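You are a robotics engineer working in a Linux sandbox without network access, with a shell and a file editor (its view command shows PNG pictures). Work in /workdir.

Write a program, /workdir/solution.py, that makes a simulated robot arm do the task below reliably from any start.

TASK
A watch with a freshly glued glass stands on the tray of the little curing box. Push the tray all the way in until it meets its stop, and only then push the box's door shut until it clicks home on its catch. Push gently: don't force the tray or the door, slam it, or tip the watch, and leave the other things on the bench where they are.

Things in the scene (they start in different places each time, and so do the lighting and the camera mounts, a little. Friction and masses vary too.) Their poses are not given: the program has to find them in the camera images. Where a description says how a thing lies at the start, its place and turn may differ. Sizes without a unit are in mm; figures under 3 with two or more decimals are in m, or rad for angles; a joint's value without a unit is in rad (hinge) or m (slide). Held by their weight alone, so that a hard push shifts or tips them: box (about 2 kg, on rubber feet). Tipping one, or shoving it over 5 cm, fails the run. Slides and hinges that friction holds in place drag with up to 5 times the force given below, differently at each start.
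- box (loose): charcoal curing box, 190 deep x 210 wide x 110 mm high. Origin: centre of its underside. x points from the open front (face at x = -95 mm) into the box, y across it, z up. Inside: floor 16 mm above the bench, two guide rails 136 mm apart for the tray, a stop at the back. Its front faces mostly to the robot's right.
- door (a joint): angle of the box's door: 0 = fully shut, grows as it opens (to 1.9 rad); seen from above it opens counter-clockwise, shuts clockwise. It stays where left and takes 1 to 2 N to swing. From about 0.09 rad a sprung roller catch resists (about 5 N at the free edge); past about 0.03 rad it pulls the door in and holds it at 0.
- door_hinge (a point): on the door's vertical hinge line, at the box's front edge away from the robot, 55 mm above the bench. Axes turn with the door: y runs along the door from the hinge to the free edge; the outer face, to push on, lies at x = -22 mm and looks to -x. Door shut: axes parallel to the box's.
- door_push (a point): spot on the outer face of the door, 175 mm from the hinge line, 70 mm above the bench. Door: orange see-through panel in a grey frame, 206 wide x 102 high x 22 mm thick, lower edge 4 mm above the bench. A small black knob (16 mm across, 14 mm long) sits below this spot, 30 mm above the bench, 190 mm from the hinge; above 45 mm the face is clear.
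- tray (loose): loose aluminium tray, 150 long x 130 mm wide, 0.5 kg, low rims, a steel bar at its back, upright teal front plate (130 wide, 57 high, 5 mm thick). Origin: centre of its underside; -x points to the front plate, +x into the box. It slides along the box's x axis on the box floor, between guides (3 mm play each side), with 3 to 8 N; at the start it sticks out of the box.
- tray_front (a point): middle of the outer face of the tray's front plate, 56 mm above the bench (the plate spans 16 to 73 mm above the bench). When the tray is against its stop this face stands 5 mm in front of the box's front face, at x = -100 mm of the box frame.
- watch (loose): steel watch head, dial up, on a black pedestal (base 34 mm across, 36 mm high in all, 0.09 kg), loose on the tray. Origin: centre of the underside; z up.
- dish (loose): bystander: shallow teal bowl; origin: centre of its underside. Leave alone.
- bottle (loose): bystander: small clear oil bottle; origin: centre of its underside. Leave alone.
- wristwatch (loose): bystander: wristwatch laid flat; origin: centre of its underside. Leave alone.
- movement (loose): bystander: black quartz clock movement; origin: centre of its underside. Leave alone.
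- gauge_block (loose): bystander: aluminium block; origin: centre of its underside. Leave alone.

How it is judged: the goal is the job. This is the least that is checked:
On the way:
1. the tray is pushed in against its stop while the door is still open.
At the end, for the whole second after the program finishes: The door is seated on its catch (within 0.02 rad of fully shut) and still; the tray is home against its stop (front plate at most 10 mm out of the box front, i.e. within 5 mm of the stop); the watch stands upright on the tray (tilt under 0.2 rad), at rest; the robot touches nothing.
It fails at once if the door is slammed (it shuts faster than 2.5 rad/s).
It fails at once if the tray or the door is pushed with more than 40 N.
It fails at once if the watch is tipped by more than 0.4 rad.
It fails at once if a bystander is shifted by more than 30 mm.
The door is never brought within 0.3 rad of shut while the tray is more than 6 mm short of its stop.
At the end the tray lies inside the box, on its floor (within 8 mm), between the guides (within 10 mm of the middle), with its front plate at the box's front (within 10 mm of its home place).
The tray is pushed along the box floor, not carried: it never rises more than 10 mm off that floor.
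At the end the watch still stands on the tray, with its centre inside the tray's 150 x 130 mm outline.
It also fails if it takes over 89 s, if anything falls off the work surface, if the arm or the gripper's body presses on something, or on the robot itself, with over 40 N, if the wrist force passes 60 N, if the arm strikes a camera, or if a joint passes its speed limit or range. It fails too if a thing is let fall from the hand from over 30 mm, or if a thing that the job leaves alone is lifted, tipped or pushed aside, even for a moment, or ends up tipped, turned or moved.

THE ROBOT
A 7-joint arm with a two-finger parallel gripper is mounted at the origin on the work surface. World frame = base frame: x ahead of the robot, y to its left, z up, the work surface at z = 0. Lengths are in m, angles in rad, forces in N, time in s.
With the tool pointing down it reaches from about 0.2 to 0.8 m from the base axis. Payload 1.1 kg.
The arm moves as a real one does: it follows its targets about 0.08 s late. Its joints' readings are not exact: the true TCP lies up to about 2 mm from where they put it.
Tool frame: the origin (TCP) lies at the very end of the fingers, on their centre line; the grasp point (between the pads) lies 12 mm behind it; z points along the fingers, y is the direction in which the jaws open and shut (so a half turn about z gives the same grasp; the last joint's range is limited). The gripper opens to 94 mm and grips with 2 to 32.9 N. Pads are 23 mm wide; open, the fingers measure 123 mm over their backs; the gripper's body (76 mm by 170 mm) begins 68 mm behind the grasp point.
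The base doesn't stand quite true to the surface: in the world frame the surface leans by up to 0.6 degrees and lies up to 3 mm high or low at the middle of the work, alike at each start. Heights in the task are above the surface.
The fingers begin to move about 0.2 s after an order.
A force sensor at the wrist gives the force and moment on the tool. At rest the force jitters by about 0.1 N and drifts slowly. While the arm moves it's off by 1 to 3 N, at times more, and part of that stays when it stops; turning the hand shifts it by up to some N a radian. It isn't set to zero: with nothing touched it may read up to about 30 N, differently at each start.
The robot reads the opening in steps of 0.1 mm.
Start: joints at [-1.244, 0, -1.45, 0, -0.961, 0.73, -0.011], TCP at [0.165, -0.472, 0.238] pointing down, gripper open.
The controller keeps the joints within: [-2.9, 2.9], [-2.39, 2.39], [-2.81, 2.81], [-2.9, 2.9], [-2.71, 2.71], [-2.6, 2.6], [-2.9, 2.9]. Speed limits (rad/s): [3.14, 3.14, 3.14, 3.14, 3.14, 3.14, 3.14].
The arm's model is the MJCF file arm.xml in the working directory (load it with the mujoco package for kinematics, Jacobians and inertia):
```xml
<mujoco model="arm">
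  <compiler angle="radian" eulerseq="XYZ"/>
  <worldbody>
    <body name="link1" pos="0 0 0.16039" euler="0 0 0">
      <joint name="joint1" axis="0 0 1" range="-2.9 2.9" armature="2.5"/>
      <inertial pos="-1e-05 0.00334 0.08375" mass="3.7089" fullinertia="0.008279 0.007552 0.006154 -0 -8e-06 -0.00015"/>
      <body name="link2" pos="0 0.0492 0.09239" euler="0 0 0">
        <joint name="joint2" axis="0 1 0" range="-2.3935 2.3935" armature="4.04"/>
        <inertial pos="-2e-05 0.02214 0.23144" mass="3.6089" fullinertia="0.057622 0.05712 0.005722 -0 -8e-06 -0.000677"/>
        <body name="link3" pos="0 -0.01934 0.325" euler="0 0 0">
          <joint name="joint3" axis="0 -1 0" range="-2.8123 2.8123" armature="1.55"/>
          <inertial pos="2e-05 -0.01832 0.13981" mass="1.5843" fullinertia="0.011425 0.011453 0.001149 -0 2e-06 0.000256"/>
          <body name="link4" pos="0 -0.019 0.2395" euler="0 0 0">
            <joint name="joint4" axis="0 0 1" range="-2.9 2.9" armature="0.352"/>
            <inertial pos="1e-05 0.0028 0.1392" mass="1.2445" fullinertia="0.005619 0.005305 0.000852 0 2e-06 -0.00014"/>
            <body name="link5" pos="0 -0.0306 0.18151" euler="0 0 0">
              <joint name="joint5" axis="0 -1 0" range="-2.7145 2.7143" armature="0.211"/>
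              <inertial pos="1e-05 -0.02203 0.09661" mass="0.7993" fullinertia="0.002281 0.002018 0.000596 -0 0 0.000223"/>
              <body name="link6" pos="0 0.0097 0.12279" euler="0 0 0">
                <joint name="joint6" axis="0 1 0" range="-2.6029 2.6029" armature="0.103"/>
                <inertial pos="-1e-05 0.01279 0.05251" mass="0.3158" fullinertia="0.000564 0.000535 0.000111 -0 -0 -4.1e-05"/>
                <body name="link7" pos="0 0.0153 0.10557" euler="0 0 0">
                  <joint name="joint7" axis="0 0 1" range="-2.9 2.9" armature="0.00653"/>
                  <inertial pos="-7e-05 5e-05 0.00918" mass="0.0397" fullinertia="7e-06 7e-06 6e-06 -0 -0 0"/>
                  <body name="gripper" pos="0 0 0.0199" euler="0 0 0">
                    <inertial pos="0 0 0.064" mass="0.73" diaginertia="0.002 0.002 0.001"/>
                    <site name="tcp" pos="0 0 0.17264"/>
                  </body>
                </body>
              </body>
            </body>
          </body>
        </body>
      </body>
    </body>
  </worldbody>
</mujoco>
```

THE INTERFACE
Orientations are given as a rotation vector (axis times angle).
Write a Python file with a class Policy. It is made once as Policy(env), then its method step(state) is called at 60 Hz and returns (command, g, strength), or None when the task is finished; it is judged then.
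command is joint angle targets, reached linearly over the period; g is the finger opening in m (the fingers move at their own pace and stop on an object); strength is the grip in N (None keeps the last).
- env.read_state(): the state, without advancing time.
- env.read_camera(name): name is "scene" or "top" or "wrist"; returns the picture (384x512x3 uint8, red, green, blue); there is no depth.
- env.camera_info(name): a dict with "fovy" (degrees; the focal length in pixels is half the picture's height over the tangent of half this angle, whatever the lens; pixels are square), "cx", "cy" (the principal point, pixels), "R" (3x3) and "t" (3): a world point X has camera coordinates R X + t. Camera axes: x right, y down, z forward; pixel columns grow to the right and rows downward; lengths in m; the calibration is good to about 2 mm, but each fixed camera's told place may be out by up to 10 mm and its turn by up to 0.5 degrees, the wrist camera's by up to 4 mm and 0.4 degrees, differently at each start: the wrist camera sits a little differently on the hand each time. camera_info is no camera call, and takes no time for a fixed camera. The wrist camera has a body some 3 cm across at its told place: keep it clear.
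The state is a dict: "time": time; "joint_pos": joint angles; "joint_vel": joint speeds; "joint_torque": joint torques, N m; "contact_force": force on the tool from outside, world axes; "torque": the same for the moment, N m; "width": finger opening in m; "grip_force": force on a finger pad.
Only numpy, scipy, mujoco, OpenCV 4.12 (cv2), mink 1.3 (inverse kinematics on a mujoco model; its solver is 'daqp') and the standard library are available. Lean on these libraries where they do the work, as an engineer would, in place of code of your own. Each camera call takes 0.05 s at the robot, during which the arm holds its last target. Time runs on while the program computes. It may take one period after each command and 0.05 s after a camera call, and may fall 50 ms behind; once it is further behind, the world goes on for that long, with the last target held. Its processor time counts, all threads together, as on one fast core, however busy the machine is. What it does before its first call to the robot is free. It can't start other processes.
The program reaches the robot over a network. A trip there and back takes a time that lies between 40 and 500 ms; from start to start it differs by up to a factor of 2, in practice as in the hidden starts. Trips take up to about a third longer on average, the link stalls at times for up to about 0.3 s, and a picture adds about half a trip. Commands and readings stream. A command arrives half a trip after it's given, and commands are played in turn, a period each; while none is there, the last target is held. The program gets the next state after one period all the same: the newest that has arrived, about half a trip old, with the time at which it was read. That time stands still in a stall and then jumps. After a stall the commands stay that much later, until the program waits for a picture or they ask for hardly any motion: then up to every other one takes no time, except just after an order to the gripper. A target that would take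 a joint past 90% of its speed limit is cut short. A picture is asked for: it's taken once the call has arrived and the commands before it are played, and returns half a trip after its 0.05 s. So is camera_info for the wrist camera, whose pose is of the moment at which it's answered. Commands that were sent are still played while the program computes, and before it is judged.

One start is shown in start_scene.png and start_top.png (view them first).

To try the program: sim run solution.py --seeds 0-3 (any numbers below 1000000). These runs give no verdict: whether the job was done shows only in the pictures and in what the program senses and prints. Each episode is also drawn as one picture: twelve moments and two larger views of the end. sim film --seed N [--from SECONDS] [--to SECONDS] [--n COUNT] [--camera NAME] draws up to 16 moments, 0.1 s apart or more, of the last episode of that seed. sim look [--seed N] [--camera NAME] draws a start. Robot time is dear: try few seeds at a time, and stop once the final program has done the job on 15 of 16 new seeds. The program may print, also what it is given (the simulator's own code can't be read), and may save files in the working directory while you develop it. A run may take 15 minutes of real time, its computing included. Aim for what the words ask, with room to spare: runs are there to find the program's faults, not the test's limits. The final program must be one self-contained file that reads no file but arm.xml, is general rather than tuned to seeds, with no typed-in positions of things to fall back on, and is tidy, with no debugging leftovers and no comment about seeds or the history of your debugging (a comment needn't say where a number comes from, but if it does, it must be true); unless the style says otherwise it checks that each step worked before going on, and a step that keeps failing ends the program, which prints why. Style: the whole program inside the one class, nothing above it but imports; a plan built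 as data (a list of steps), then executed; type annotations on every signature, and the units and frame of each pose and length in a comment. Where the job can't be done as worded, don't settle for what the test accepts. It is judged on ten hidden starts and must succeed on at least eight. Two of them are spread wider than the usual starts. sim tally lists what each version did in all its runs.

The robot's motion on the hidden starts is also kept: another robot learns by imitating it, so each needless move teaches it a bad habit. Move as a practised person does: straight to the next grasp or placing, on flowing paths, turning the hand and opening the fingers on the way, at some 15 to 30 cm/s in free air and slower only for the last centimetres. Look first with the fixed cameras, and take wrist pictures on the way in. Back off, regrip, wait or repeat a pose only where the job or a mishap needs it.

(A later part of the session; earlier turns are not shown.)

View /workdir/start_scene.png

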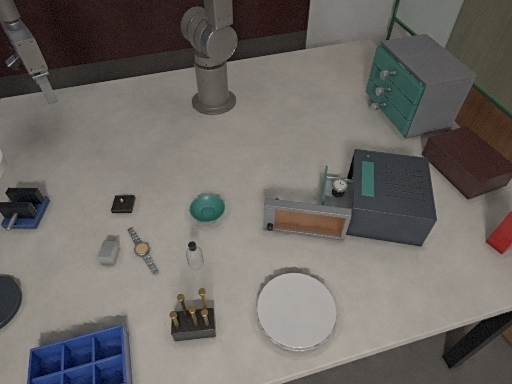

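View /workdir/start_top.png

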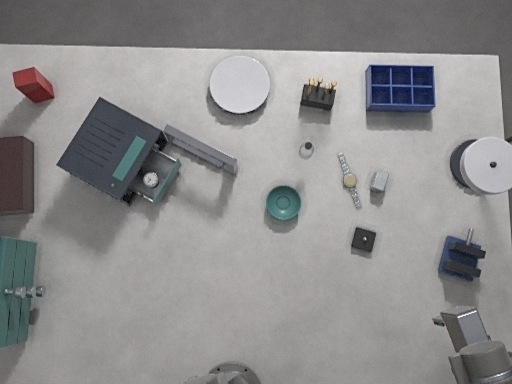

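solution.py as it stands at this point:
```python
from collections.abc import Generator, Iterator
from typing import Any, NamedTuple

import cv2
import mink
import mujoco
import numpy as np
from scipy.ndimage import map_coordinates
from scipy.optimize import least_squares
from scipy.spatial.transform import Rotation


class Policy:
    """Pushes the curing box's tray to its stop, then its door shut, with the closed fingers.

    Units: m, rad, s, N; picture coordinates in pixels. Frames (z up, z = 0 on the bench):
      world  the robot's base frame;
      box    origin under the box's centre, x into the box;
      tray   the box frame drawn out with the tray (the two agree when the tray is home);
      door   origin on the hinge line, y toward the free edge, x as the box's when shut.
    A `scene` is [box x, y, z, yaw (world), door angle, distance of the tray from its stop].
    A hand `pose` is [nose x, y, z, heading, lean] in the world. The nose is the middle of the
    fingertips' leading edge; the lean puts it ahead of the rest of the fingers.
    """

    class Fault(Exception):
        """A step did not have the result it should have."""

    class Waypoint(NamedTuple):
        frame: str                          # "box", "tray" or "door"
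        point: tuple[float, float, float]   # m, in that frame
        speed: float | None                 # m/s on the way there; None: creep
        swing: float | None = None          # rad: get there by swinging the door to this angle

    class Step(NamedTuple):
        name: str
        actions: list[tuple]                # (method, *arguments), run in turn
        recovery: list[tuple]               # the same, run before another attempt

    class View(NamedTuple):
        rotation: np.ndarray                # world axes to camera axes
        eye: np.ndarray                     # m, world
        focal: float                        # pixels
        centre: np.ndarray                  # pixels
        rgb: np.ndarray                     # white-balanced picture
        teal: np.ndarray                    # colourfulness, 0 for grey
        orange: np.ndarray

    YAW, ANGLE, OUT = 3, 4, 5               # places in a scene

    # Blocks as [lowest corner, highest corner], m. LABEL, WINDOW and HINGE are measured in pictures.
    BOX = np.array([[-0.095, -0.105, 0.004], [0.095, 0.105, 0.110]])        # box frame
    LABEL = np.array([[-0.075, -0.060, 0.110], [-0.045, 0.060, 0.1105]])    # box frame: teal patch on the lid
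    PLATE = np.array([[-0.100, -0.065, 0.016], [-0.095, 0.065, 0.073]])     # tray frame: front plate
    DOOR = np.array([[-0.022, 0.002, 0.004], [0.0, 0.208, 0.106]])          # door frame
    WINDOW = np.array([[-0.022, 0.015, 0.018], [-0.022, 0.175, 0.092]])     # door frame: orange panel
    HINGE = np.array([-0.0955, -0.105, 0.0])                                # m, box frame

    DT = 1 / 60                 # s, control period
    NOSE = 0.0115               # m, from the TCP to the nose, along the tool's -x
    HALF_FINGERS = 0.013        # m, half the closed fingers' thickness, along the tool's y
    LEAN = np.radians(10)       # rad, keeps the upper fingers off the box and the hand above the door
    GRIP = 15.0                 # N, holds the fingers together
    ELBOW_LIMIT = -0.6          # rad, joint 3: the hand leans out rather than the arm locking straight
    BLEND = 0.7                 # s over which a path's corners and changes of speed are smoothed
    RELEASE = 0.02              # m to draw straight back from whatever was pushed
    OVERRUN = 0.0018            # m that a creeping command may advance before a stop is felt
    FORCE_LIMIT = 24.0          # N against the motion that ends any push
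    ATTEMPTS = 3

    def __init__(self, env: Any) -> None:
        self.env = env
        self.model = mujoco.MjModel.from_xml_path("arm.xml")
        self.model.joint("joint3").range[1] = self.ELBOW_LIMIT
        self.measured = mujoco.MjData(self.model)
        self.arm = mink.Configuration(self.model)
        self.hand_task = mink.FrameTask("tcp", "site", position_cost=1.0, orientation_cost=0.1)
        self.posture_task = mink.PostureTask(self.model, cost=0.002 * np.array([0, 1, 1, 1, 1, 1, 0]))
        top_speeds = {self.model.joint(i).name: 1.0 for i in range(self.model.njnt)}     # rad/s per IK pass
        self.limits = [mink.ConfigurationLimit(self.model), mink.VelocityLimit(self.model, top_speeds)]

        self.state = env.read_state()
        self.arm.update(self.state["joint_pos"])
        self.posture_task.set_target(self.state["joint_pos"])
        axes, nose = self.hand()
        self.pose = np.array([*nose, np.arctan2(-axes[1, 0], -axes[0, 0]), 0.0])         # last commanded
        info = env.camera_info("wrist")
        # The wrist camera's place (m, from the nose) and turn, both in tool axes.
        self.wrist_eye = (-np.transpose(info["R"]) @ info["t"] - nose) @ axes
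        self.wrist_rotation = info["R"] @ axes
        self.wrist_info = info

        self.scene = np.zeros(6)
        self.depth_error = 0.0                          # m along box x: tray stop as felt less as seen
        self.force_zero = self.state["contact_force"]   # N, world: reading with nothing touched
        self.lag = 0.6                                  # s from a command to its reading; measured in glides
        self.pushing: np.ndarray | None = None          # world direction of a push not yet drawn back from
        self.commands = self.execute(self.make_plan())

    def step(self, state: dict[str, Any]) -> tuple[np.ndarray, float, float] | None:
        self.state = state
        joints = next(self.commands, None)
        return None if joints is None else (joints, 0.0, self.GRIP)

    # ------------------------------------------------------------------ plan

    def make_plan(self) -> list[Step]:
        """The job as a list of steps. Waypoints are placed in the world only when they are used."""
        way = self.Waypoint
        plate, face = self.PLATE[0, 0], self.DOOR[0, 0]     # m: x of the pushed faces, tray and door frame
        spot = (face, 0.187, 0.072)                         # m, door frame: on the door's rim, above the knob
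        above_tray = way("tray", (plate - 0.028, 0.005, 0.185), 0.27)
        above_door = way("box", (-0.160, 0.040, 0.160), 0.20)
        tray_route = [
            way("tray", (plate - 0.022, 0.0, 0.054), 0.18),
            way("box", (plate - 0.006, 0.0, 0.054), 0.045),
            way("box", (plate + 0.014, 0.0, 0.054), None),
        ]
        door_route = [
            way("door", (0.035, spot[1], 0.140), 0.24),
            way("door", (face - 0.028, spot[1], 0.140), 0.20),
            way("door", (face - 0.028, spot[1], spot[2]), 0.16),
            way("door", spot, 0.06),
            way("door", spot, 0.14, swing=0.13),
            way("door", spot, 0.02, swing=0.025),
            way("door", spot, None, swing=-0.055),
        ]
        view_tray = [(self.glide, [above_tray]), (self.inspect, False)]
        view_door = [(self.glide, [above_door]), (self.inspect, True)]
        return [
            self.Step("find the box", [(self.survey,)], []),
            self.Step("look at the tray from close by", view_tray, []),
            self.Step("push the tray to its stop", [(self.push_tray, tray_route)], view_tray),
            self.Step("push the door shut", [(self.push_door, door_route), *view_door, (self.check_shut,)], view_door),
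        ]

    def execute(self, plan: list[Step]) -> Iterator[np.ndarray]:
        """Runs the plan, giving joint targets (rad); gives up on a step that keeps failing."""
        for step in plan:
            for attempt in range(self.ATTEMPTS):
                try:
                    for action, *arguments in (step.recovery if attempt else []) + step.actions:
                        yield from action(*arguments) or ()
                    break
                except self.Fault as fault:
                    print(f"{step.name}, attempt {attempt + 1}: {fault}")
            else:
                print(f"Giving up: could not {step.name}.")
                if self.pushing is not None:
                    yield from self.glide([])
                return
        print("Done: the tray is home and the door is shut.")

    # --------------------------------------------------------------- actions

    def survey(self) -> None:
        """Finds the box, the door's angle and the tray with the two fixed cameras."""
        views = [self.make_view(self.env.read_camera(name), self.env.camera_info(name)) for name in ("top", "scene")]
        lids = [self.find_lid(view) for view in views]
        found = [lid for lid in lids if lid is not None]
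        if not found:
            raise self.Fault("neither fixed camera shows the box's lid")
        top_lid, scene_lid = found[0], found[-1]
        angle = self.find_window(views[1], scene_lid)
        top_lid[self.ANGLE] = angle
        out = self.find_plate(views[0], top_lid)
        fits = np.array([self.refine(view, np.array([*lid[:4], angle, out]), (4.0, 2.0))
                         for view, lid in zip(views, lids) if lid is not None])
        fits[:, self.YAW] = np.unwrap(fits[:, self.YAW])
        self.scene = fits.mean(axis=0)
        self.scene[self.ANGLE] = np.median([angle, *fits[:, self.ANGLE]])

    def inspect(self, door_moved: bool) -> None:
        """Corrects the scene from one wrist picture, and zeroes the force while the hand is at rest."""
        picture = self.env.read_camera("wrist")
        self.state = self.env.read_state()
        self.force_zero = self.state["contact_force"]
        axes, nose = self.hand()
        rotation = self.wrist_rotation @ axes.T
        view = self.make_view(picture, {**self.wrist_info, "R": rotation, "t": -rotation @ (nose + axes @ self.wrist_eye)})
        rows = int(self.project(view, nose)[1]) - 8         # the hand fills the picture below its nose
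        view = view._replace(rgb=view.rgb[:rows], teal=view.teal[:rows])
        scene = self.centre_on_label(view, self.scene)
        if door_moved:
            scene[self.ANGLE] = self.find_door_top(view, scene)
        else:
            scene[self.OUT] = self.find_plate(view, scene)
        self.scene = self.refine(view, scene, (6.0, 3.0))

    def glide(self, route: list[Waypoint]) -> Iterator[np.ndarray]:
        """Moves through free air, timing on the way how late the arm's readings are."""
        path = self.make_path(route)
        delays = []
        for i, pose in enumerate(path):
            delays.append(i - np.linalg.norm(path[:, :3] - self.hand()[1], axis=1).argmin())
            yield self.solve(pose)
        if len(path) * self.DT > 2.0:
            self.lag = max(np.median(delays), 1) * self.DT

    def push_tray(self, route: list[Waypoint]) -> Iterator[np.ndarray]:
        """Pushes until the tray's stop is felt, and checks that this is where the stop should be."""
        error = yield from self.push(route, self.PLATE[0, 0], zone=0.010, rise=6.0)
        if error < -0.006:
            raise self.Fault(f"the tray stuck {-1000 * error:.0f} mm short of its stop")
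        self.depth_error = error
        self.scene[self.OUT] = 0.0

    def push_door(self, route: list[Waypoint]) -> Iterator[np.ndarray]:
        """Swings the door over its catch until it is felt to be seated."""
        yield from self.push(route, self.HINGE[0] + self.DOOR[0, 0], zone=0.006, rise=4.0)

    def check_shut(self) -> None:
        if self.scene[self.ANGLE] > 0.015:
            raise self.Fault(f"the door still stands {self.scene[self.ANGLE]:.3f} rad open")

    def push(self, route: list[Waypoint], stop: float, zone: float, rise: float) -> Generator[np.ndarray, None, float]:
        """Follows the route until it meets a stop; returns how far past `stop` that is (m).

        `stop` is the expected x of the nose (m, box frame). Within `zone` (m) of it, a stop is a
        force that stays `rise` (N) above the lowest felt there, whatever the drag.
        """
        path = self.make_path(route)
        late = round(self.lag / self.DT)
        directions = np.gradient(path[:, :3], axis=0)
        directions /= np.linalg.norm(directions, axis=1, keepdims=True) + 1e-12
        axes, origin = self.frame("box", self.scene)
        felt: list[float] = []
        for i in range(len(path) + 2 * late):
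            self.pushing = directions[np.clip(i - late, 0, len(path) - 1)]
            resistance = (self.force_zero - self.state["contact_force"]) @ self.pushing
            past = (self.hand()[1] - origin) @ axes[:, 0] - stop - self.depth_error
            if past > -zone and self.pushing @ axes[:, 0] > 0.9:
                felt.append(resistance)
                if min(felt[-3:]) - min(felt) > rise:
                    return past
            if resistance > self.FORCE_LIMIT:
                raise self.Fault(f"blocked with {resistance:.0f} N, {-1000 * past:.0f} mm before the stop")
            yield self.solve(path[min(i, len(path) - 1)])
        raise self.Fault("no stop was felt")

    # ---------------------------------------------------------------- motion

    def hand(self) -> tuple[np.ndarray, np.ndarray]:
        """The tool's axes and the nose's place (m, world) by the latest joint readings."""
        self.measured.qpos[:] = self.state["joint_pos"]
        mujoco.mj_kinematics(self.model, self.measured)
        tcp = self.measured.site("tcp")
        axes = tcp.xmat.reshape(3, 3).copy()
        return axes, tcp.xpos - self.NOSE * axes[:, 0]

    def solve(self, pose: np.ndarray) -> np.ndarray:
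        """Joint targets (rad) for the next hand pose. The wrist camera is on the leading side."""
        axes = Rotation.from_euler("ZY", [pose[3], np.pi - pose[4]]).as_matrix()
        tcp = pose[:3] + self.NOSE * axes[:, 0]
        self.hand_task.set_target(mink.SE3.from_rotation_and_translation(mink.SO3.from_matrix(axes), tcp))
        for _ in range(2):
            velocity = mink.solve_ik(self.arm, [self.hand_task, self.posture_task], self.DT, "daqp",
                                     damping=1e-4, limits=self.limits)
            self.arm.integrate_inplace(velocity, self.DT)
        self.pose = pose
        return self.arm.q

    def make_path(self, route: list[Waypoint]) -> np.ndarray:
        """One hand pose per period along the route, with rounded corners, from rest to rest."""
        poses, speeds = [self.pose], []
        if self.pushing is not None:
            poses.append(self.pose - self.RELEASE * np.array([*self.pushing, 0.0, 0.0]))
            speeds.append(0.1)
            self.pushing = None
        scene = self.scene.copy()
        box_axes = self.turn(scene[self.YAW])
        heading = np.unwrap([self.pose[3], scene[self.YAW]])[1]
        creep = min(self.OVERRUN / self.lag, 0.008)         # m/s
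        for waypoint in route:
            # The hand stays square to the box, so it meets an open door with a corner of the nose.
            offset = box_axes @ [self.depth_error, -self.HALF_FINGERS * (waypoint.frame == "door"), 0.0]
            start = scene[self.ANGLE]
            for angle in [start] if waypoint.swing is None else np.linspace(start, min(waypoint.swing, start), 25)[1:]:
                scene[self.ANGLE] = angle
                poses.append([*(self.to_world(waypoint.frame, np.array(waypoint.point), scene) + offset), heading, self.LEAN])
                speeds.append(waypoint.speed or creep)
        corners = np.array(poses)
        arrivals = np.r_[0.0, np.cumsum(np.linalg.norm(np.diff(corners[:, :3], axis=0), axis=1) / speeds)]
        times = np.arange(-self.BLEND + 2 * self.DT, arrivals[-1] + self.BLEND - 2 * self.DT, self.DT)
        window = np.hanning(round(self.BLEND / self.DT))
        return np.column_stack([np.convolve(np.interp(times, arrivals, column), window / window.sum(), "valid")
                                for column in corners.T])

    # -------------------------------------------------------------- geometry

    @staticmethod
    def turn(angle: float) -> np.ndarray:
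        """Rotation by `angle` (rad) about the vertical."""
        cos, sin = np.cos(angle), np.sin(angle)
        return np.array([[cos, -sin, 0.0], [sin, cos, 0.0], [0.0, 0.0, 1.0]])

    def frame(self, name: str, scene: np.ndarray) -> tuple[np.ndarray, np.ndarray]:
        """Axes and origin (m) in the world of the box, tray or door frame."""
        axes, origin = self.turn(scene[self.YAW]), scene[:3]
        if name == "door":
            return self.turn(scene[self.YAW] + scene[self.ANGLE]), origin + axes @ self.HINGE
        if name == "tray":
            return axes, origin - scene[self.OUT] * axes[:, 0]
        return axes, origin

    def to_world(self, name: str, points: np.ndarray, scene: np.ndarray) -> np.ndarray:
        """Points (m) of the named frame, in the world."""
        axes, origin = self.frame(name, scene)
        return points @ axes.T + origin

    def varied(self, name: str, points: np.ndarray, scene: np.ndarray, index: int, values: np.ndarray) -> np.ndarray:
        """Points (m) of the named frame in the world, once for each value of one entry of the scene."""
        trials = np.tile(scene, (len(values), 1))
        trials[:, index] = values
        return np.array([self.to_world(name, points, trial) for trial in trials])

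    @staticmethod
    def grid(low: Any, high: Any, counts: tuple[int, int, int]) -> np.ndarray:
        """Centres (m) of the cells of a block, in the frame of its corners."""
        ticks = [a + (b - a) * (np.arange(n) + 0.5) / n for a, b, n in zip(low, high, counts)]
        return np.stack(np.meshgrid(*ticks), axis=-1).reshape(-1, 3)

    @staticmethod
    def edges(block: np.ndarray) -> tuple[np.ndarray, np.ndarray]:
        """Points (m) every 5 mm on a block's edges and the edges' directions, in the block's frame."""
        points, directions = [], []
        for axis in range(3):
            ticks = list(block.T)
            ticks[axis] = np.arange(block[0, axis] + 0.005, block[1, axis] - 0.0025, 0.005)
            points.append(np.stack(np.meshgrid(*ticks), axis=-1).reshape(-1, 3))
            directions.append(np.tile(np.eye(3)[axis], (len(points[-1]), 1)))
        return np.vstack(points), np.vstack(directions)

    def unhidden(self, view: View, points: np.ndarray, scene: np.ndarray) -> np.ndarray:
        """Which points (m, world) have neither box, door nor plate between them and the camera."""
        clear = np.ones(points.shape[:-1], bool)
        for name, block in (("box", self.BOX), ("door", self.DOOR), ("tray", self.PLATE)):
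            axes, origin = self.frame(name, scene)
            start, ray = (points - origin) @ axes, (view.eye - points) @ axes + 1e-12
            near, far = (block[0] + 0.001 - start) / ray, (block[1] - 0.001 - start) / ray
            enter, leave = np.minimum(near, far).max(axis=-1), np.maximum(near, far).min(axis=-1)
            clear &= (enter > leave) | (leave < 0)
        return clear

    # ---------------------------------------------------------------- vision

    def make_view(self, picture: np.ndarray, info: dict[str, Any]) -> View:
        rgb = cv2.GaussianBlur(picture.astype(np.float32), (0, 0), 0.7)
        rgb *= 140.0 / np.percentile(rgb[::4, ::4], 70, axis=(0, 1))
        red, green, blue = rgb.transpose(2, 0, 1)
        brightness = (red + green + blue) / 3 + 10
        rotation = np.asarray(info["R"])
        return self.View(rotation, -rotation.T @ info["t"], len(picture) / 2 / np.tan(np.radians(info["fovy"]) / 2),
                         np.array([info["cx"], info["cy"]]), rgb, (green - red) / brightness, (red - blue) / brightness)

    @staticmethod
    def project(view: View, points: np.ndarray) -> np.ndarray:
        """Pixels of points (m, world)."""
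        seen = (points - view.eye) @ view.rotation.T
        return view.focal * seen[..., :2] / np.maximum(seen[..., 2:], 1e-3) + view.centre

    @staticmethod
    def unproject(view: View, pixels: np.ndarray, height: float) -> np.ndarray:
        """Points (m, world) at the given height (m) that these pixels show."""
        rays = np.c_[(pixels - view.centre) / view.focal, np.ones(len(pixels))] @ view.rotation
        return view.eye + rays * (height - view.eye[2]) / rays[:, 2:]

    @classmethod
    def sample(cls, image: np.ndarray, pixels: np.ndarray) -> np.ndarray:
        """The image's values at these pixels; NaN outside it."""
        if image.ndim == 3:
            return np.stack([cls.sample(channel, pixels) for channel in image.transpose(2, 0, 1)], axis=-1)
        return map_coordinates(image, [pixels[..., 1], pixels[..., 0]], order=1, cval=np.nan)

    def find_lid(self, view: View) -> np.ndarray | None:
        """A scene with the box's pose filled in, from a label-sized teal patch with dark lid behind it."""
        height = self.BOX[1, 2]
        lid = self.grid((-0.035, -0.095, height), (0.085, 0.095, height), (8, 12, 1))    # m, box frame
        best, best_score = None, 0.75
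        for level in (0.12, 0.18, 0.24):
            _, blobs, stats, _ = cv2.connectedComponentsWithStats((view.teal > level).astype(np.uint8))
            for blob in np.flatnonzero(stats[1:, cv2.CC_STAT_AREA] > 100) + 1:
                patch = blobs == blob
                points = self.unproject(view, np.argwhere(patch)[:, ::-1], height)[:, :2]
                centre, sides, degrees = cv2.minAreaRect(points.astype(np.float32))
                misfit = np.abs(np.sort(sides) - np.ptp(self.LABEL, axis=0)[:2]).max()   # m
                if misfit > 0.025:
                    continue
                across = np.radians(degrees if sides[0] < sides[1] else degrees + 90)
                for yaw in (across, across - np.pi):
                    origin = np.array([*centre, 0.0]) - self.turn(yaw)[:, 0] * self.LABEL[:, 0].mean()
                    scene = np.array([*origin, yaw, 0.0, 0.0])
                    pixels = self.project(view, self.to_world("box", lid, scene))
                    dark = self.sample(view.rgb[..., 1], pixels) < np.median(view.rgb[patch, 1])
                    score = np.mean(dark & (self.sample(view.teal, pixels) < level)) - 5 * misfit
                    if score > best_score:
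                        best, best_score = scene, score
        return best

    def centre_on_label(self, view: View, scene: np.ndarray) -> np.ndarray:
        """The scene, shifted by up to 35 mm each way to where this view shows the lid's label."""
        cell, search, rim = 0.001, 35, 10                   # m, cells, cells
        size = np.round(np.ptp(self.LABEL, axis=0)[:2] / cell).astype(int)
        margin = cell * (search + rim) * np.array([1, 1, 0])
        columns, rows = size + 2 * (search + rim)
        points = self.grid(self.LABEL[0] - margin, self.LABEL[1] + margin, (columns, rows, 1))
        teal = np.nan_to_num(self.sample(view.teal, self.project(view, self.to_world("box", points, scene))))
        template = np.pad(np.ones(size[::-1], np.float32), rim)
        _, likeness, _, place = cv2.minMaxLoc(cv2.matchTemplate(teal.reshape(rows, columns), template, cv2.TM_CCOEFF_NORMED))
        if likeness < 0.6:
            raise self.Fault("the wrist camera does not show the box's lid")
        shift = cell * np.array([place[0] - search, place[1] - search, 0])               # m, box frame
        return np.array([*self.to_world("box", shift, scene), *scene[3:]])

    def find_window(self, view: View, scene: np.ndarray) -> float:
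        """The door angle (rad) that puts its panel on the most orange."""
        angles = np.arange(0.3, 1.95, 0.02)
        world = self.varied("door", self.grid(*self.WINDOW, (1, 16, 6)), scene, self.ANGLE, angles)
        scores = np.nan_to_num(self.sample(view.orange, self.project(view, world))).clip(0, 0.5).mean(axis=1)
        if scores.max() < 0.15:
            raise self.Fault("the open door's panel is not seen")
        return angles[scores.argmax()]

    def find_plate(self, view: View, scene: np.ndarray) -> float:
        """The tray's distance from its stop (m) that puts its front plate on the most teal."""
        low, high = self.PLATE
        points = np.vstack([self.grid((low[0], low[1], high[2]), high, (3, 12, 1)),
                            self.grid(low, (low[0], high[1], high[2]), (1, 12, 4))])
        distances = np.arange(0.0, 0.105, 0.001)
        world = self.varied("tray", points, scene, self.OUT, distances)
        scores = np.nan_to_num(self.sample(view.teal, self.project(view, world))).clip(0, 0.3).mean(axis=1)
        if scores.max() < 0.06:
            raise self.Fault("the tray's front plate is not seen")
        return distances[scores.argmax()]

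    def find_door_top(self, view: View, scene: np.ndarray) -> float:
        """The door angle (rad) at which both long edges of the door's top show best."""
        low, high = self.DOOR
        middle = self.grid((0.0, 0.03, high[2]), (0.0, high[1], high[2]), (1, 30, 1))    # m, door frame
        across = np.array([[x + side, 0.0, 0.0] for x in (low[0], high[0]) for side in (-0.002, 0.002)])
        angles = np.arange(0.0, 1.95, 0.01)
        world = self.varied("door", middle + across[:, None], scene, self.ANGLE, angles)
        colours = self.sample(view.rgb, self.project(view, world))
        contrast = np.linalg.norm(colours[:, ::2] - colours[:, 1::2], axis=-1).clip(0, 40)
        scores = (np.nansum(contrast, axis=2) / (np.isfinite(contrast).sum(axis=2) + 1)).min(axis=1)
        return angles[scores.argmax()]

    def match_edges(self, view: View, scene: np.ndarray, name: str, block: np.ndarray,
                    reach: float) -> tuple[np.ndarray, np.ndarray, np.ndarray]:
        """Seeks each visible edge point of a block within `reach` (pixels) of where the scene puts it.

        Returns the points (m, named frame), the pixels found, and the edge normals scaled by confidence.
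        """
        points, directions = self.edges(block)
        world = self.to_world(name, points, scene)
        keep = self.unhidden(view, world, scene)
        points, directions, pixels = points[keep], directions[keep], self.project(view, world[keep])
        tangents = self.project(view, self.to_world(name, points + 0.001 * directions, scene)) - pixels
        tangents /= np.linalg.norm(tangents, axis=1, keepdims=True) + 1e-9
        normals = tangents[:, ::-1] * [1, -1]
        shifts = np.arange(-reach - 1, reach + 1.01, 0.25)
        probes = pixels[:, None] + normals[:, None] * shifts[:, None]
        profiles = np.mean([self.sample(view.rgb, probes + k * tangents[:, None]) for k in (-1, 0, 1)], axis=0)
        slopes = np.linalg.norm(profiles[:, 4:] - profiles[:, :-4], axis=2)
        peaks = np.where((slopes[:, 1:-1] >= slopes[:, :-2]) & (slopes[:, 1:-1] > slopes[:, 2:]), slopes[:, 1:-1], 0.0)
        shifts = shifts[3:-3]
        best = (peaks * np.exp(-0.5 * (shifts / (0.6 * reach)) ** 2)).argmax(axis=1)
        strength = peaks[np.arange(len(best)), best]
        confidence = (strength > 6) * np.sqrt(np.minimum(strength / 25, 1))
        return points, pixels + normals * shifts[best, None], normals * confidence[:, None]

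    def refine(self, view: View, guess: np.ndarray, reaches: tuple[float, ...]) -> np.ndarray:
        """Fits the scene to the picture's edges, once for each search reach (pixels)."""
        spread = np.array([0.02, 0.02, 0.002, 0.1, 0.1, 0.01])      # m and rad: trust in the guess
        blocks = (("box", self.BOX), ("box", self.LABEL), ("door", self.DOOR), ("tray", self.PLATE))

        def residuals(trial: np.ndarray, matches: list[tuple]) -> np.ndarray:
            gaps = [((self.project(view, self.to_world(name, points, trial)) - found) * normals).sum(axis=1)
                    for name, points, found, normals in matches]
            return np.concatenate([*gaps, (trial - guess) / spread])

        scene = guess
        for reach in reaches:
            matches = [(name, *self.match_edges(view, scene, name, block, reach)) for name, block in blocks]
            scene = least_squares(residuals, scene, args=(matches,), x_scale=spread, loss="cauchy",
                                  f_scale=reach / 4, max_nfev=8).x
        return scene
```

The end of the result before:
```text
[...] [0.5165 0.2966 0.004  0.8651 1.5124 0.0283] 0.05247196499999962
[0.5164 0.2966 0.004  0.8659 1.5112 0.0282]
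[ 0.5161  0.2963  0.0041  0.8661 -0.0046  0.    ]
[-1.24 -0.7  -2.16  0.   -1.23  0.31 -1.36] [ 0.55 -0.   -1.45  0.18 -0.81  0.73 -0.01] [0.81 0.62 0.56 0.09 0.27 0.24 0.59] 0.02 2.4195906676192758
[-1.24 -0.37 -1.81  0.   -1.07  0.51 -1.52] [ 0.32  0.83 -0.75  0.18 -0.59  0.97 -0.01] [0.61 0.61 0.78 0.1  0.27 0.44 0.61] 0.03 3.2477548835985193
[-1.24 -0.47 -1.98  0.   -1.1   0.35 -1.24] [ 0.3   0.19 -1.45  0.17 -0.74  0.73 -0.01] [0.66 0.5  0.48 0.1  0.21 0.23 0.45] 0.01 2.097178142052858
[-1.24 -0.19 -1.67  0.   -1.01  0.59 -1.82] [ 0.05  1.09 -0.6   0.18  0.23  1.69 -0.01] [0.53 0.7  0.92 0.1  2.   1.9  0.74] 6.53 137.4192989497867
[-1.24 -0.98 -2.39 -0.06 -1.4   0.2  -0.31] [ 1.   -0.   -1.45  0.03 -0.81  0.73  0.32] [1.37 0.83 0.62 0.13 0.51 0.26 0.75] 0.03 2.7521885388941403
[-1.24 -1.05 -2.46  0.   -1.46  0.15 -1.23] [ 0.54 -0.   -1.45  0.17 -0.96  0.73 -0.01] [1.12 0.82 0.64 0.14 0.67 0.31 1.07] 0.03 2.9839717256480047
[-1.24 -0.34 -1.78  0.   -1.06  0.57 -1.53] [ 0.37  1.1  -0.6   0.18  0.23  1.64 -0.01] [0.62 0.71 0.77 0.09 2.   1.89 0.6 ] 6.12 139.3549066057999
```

```bash
cd /workdir; python - <<'E'
s=open('solution.py').read()
def rep(a,b):
    global s
    assert s.count(a)==1,a
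    s=s.replace(a,b)
rep("from collections.abc import Generator","from collections.abc import Callable, Generator")
rep("""        recovery: list[tuple]               # the same, run before another attempt
""","""        recovery: list[tuple] = []          # the same, to look again after a fault
        achieved: Callable[[], bool] | None = None      # whether the scene shows the step's result
""")
rep("""    ELBOW_LIMIT = -0.6          # rad, joint 3: the hand leans out rather than the arm locking straight
""","""    EASY_REACH = 0.70           # m from the base axis; further out the hand slants to spare the elbow
""")
rep("""        self.model.joint("joint3").range[1] = self.ELBOW_LIMIT
""","")
rep("orientation_cost=0.1","orientation_cost=0.3")
rep("""            self.Step("find the box", [(self.survey,)], []),
            self.Step("look at the tray from close by", view_tray, []),
            self.Step("push the tray to its stop", [(self.push_tray, tray_route)], view_tray),
            self.Step("push the door shut", [(self.push_door, door_route), *view_door, (self.check_shut,)], view_door),
""","""            self.Step("find the box", [(self.survey,)]),
            self.Step("look at the tray from close by", view_tray),
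            self.Step("push the tray to its stop", [(self.push_tray, tray_route)], view_tray, self.tray_is_home),
            self.Step("push the door shut", [(self.push_door, door_route), *view_door], view_door, self.door_is_shut),
""")
rep("""                    for action, *arguments in (step.recovery if attempt else []) + step.actions:
                        yield from action(*arguments) or ()
                    break
""","""                    yield from self.attempt(step, again=attempt > 0)
                    break
""")
rep("""    # --------------------------------------------------------------- actions
""","""    def attempt(self, step: Step, again: bool) -> Iterator[np.ndarray]:
        \"\"\"Tries a step once. After a fault it first looks whether anything is left to do.\"\"\"
        for actions in ([step.recovery] if again and step.recovery else []) + [step.actions]:
            for action, *arguments in actions:
                yield from action(*arguments) or ()
            if step.achieved is None or step.achieved():
                return
        raise self.Fault(f"the door is seen {self.scene[self.ANGLE]:.3f} rad open, "
                         f"the tray {1000 * self.scene[self.OUT]:.0f} mm out")

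    def tray_is_home(self) -> bool:
        return self.scene[self.OUT] < 0.002

    def door_is_shut(self) -> bool:
        return self.scene[self.ANGLE] < 0.015

    # --------------------------------------------------------------- actions
""")
rep("""    def check_shut(self) -> None:
        if self.scene[self.ANGLE] > 0.015:
            raise self.Fault(f"the door still stands {self.scene[self.ANGLE]:.3f} rad open")

""","")
rep("if len(path) * self.DT > 2.0:","if np.linalg.norm(path[-1, :3] - path[0, :3]) > 0.2:")
rep("""        axes = Rotation.from_euler("ZY", [pose[3], np.pi - pose[4]]).as_matrix()
""","""        radius = np.hypot(pose[0], pose[1])
        slant = 10.0 * max(radius - self.EASY_REACH, 0.0) ** 2          # rad, fingertips outward
        axes = (Rotation.from_rotvec(slant / radius * np.array([pose[1], -pose[0], 0.0]))
                * Rotation.from_euler("ZY", [pose[3], np.pi - pose[4]])).as_matrix()
""")
open('solution.py','w').write(s)
E
python offline.py | tail -7
cat > dev.py <<'E'
import sys; sys.path.insert(0,'/workdir')
import numpy as np, pickle, solution
np.set_printoptions(precision=4,suppress=True,linewidth=170)
class Rec:
    def __init__(s,env,D): s.e=env;s.D=D;s.n=0
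    def read_state(s): return s.e.read_state()
    def camera_info(s,n): s.D[n+'_info']=s.e.camera_info(n);return s.D[n+'_info']
    def read_camera(s,n):
        im=s.e.read_camera(n)
        if n=='wrist': s.D.setdefault('wrists',[]).append((im,s.e.read_state()))
        else: s.D[n]=im
        return im
class Policy(solution.Policy):
    def __init__(s,env):
        s.D={'log':[],'fits':[]};s.tag='go';super().__init__(Rec(env,s.D))
    def survey(s): super().survey();print('survey',s.scene);s.D['survey']=s.scene.copy()
    def inspect(s,m):
        s.tag='look';super().inspect(m);print('wrist ',s.scene,'lag %.2f t %.1f'%(s.lag,s.state['time']));s.D.setdefault('fit',s.scene.copy());s.D['fits'].append(s.scene.copy())
    def push(s,route,stop,zone,rise):
        s.tag='tray' if rise>5 else 'door'
        r=yield from super().push(route,stop,zone,rise)
        print(s.tag,'stop err %.1f mm'%(r*1e3),'F',(s.state['contact_force']-s.force_zero).round(1),'t %.1f'%s.state['time']);return r
    def step(s,st):
        r=super().step(st)
        if r is None:
            import time;pickle.dump(s.D,open('/workdir/data/r_%d.pkl'%(time.time()*1000),'wb'))
        else: s.D['log'].append((s.tag,st['time'],s.pose.copy(),s.hand()[1],st['contact_force'],r[0].copy()))
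        return r
E
cat > go.sh <<'E'
for s in "$@"; do sim run ${PROG:-dev.py} --seeds $s | grep -v '^1 run'; mv data/r_*.pkl data/d$s.pkl; done
E
bash go.sh 1 3 7 15; python plot.py data/d{1,3,7}.pkl
```

View /workdir/m.png

```text
[-1.24 -0.7  -2.16  0.   -1.23  0.31 -1.36] [ 0.55 -0.   -1.45  0.18 -0.81  0.73 -0.01] [0.81 0.62 0.56 0.09 0.27 0.24 0.59] 0.02 2.421124622482207
[-1.24 -0.37 -1.81  0.   -1.07  0.51 -1.52] [ 0.32  0.79 -0.82  0.18 -0.6   0.9  -0.01] [0.61 0.61 0.67 0.1  0.26 0.36 0.61] 0.03 2.551049561097951
[-1.24 -0.47 -1.98  0.   -1.1   0.35 -1.24] [ 0.3   0.19 -1.45  0.17 -0.74  0.73 -0.01] [0.66 0.5  0.48 0.1  0.21 0.23 0.45] 0.01 2.0986992503793545
[-1.24 -0.2  -1.67  0.   -1.01  0.59 -1.84] [ 0.05  0.97 -0.58  0.21 -0.44  1.03 -0.01] [0.53 0.64 0.69 0.1  0.29 0.45 0.74] 0.05 2.3372064087785915
[-1.24 -0.98 -2.39 -0.06 -1.41  0.2  -0.31] [ 1.   -0.   -1.45  0.03 -0.81  0.73  0.32] [1.37 0.83 0.62 0.13 0.51 0.26 0.75] 0.03 2.7540699965789894
[-1.24 -1.06 -2.46  0.   -1.46  0.15 -1.23] [ 0.54 -0.   -1.45  0.17 -0.96  0.73 -0.01] [1.12 0.83 0.64 0.14 0.67 0.31 1.07] 0.03 2.983744196728899
[-1.24 -0.34 -1.78  0.   -1.06  0.57 -1.62] [ 0.37  0.91 -0.67  0.23 -0.45  0.92 -0.01] [0.62 0.68 0.77 0.09 0.26 0.5  0.6 ] 0.04 2.573638375528109
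seed 1: ran (19.76 s, 0.24 s of it while the program computed)
  peaks (forces smoothed over 0.04 s; joint_speed as a share of its limit): {'wrist_N': 12.11, 'joint_speed': 0.2}
  printed:
    survey [0.5308 0.3338 0.0027 1.4733 1.3254 0.0483]
    wrist  [0.5324 0.3274 0.0041 1.4739 1.3173 0.0506] lag 0.37 t 4.8
    tray stop err 2.4 mm F [-1.8 -7.8  4. ] t 9.8
    door stop err 1.3 mm F [-0.1 -4.9  1.2] t 16.6
    wrist  [ 0.5313  0.3269  0.0045  1.4749 -0.0045  0.    ] lag 0.37 t 18.4
    Done: the tray is home and the door is shut.
seed 1 drawn, picture: /workdir/pics/film_19_1.png
seed 3: ran (20.7 s, 0.07 s of it while the program computed)
  peaks (forces smoothed over 0.04 s; joint_speed as a share of its limit): {'wrist_N': 14.25, 'joint_speed': 0.26}
  printed:
    survey [0.4394 0.3504 0.0013 1.2332 1.2365 0.0499]
    wrist  [0.4432 0.3566 0.0011 1.2305 1.243  0.052 ] lag 0.50 t 5.2
    tray stop err -1.6 mm F [-3.1 -7.   4.4] t 9.9
    door stop err 0.7 mm F [ 1.  -4.6  1.6] t 17.2
    wrist  [ 0.439   0.3547  0.0054  1.2327 -0.0055  0.    ] lag 0.50 t 19.2
    Done: the tray is home and the door is shut.
seed 3 drawn, picture: /workdir/pics/film_20_3.png
seed 7: ran (19.84 s, 0.23 s of it while the program computed)
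  peaks (forces smoothed over 0.04 s; joint_speed as a share of its limit): {'wrist_N': 11.55, 'joint_speed': 0.21}
  printed:
    survey [0.6062 0.2785 0.0016 0.9997 1.2393 0.0285]
    wrist  [0.6079 0.2778 0.0047 1.0024 1.2149 0.0306] lag 0.45 t 4.9
    tray stop err 0.3 mm F [-4.2 -4.8  3.4] t 9.3
    door stop err 1.2 mm F [-0.9 -4.4  1.6] t 16.6
    wrist  [ 0.6068  0.2777  0.0049  1.001  -0.007   0.    ] lag 0.45 t 18.4
    Done: the tray is home and the door is shut.
seed 7 drawn, picture: /workdir/pics/film_21_7.png
seed 15: ran (20.14 s, 0.09 s of it while the program computed)
  peaks (forces smoothed over 0.04 s; joint_speed as a share of its limit): {'wrist_N': 18.83, 'joint_speed': 0.26}
  printed:
    survey [0.5469 0.3447 0.0048 0.8803 1.4377 0.0627]
    wrist  [0.5458 0.3465 0.0051 0.8806 1.433  0.0637] lag 0.37 t 4.8
    tray stop err -0.4 mm F [-4.7 -5.7  6.5] t 9.6
    door stop err 1.0 mm F [-1.1 -4.9  3.2] t 16.9
    wrist  [ 0.5447  0.3452  0.0054  0.8822 -0.0017 -0.    ] lag 0.37 t 18.7
    Done: the tray is home and the door is shut.
seed 15 drawn, picture: /workdir/pics/film_22_15.png
```

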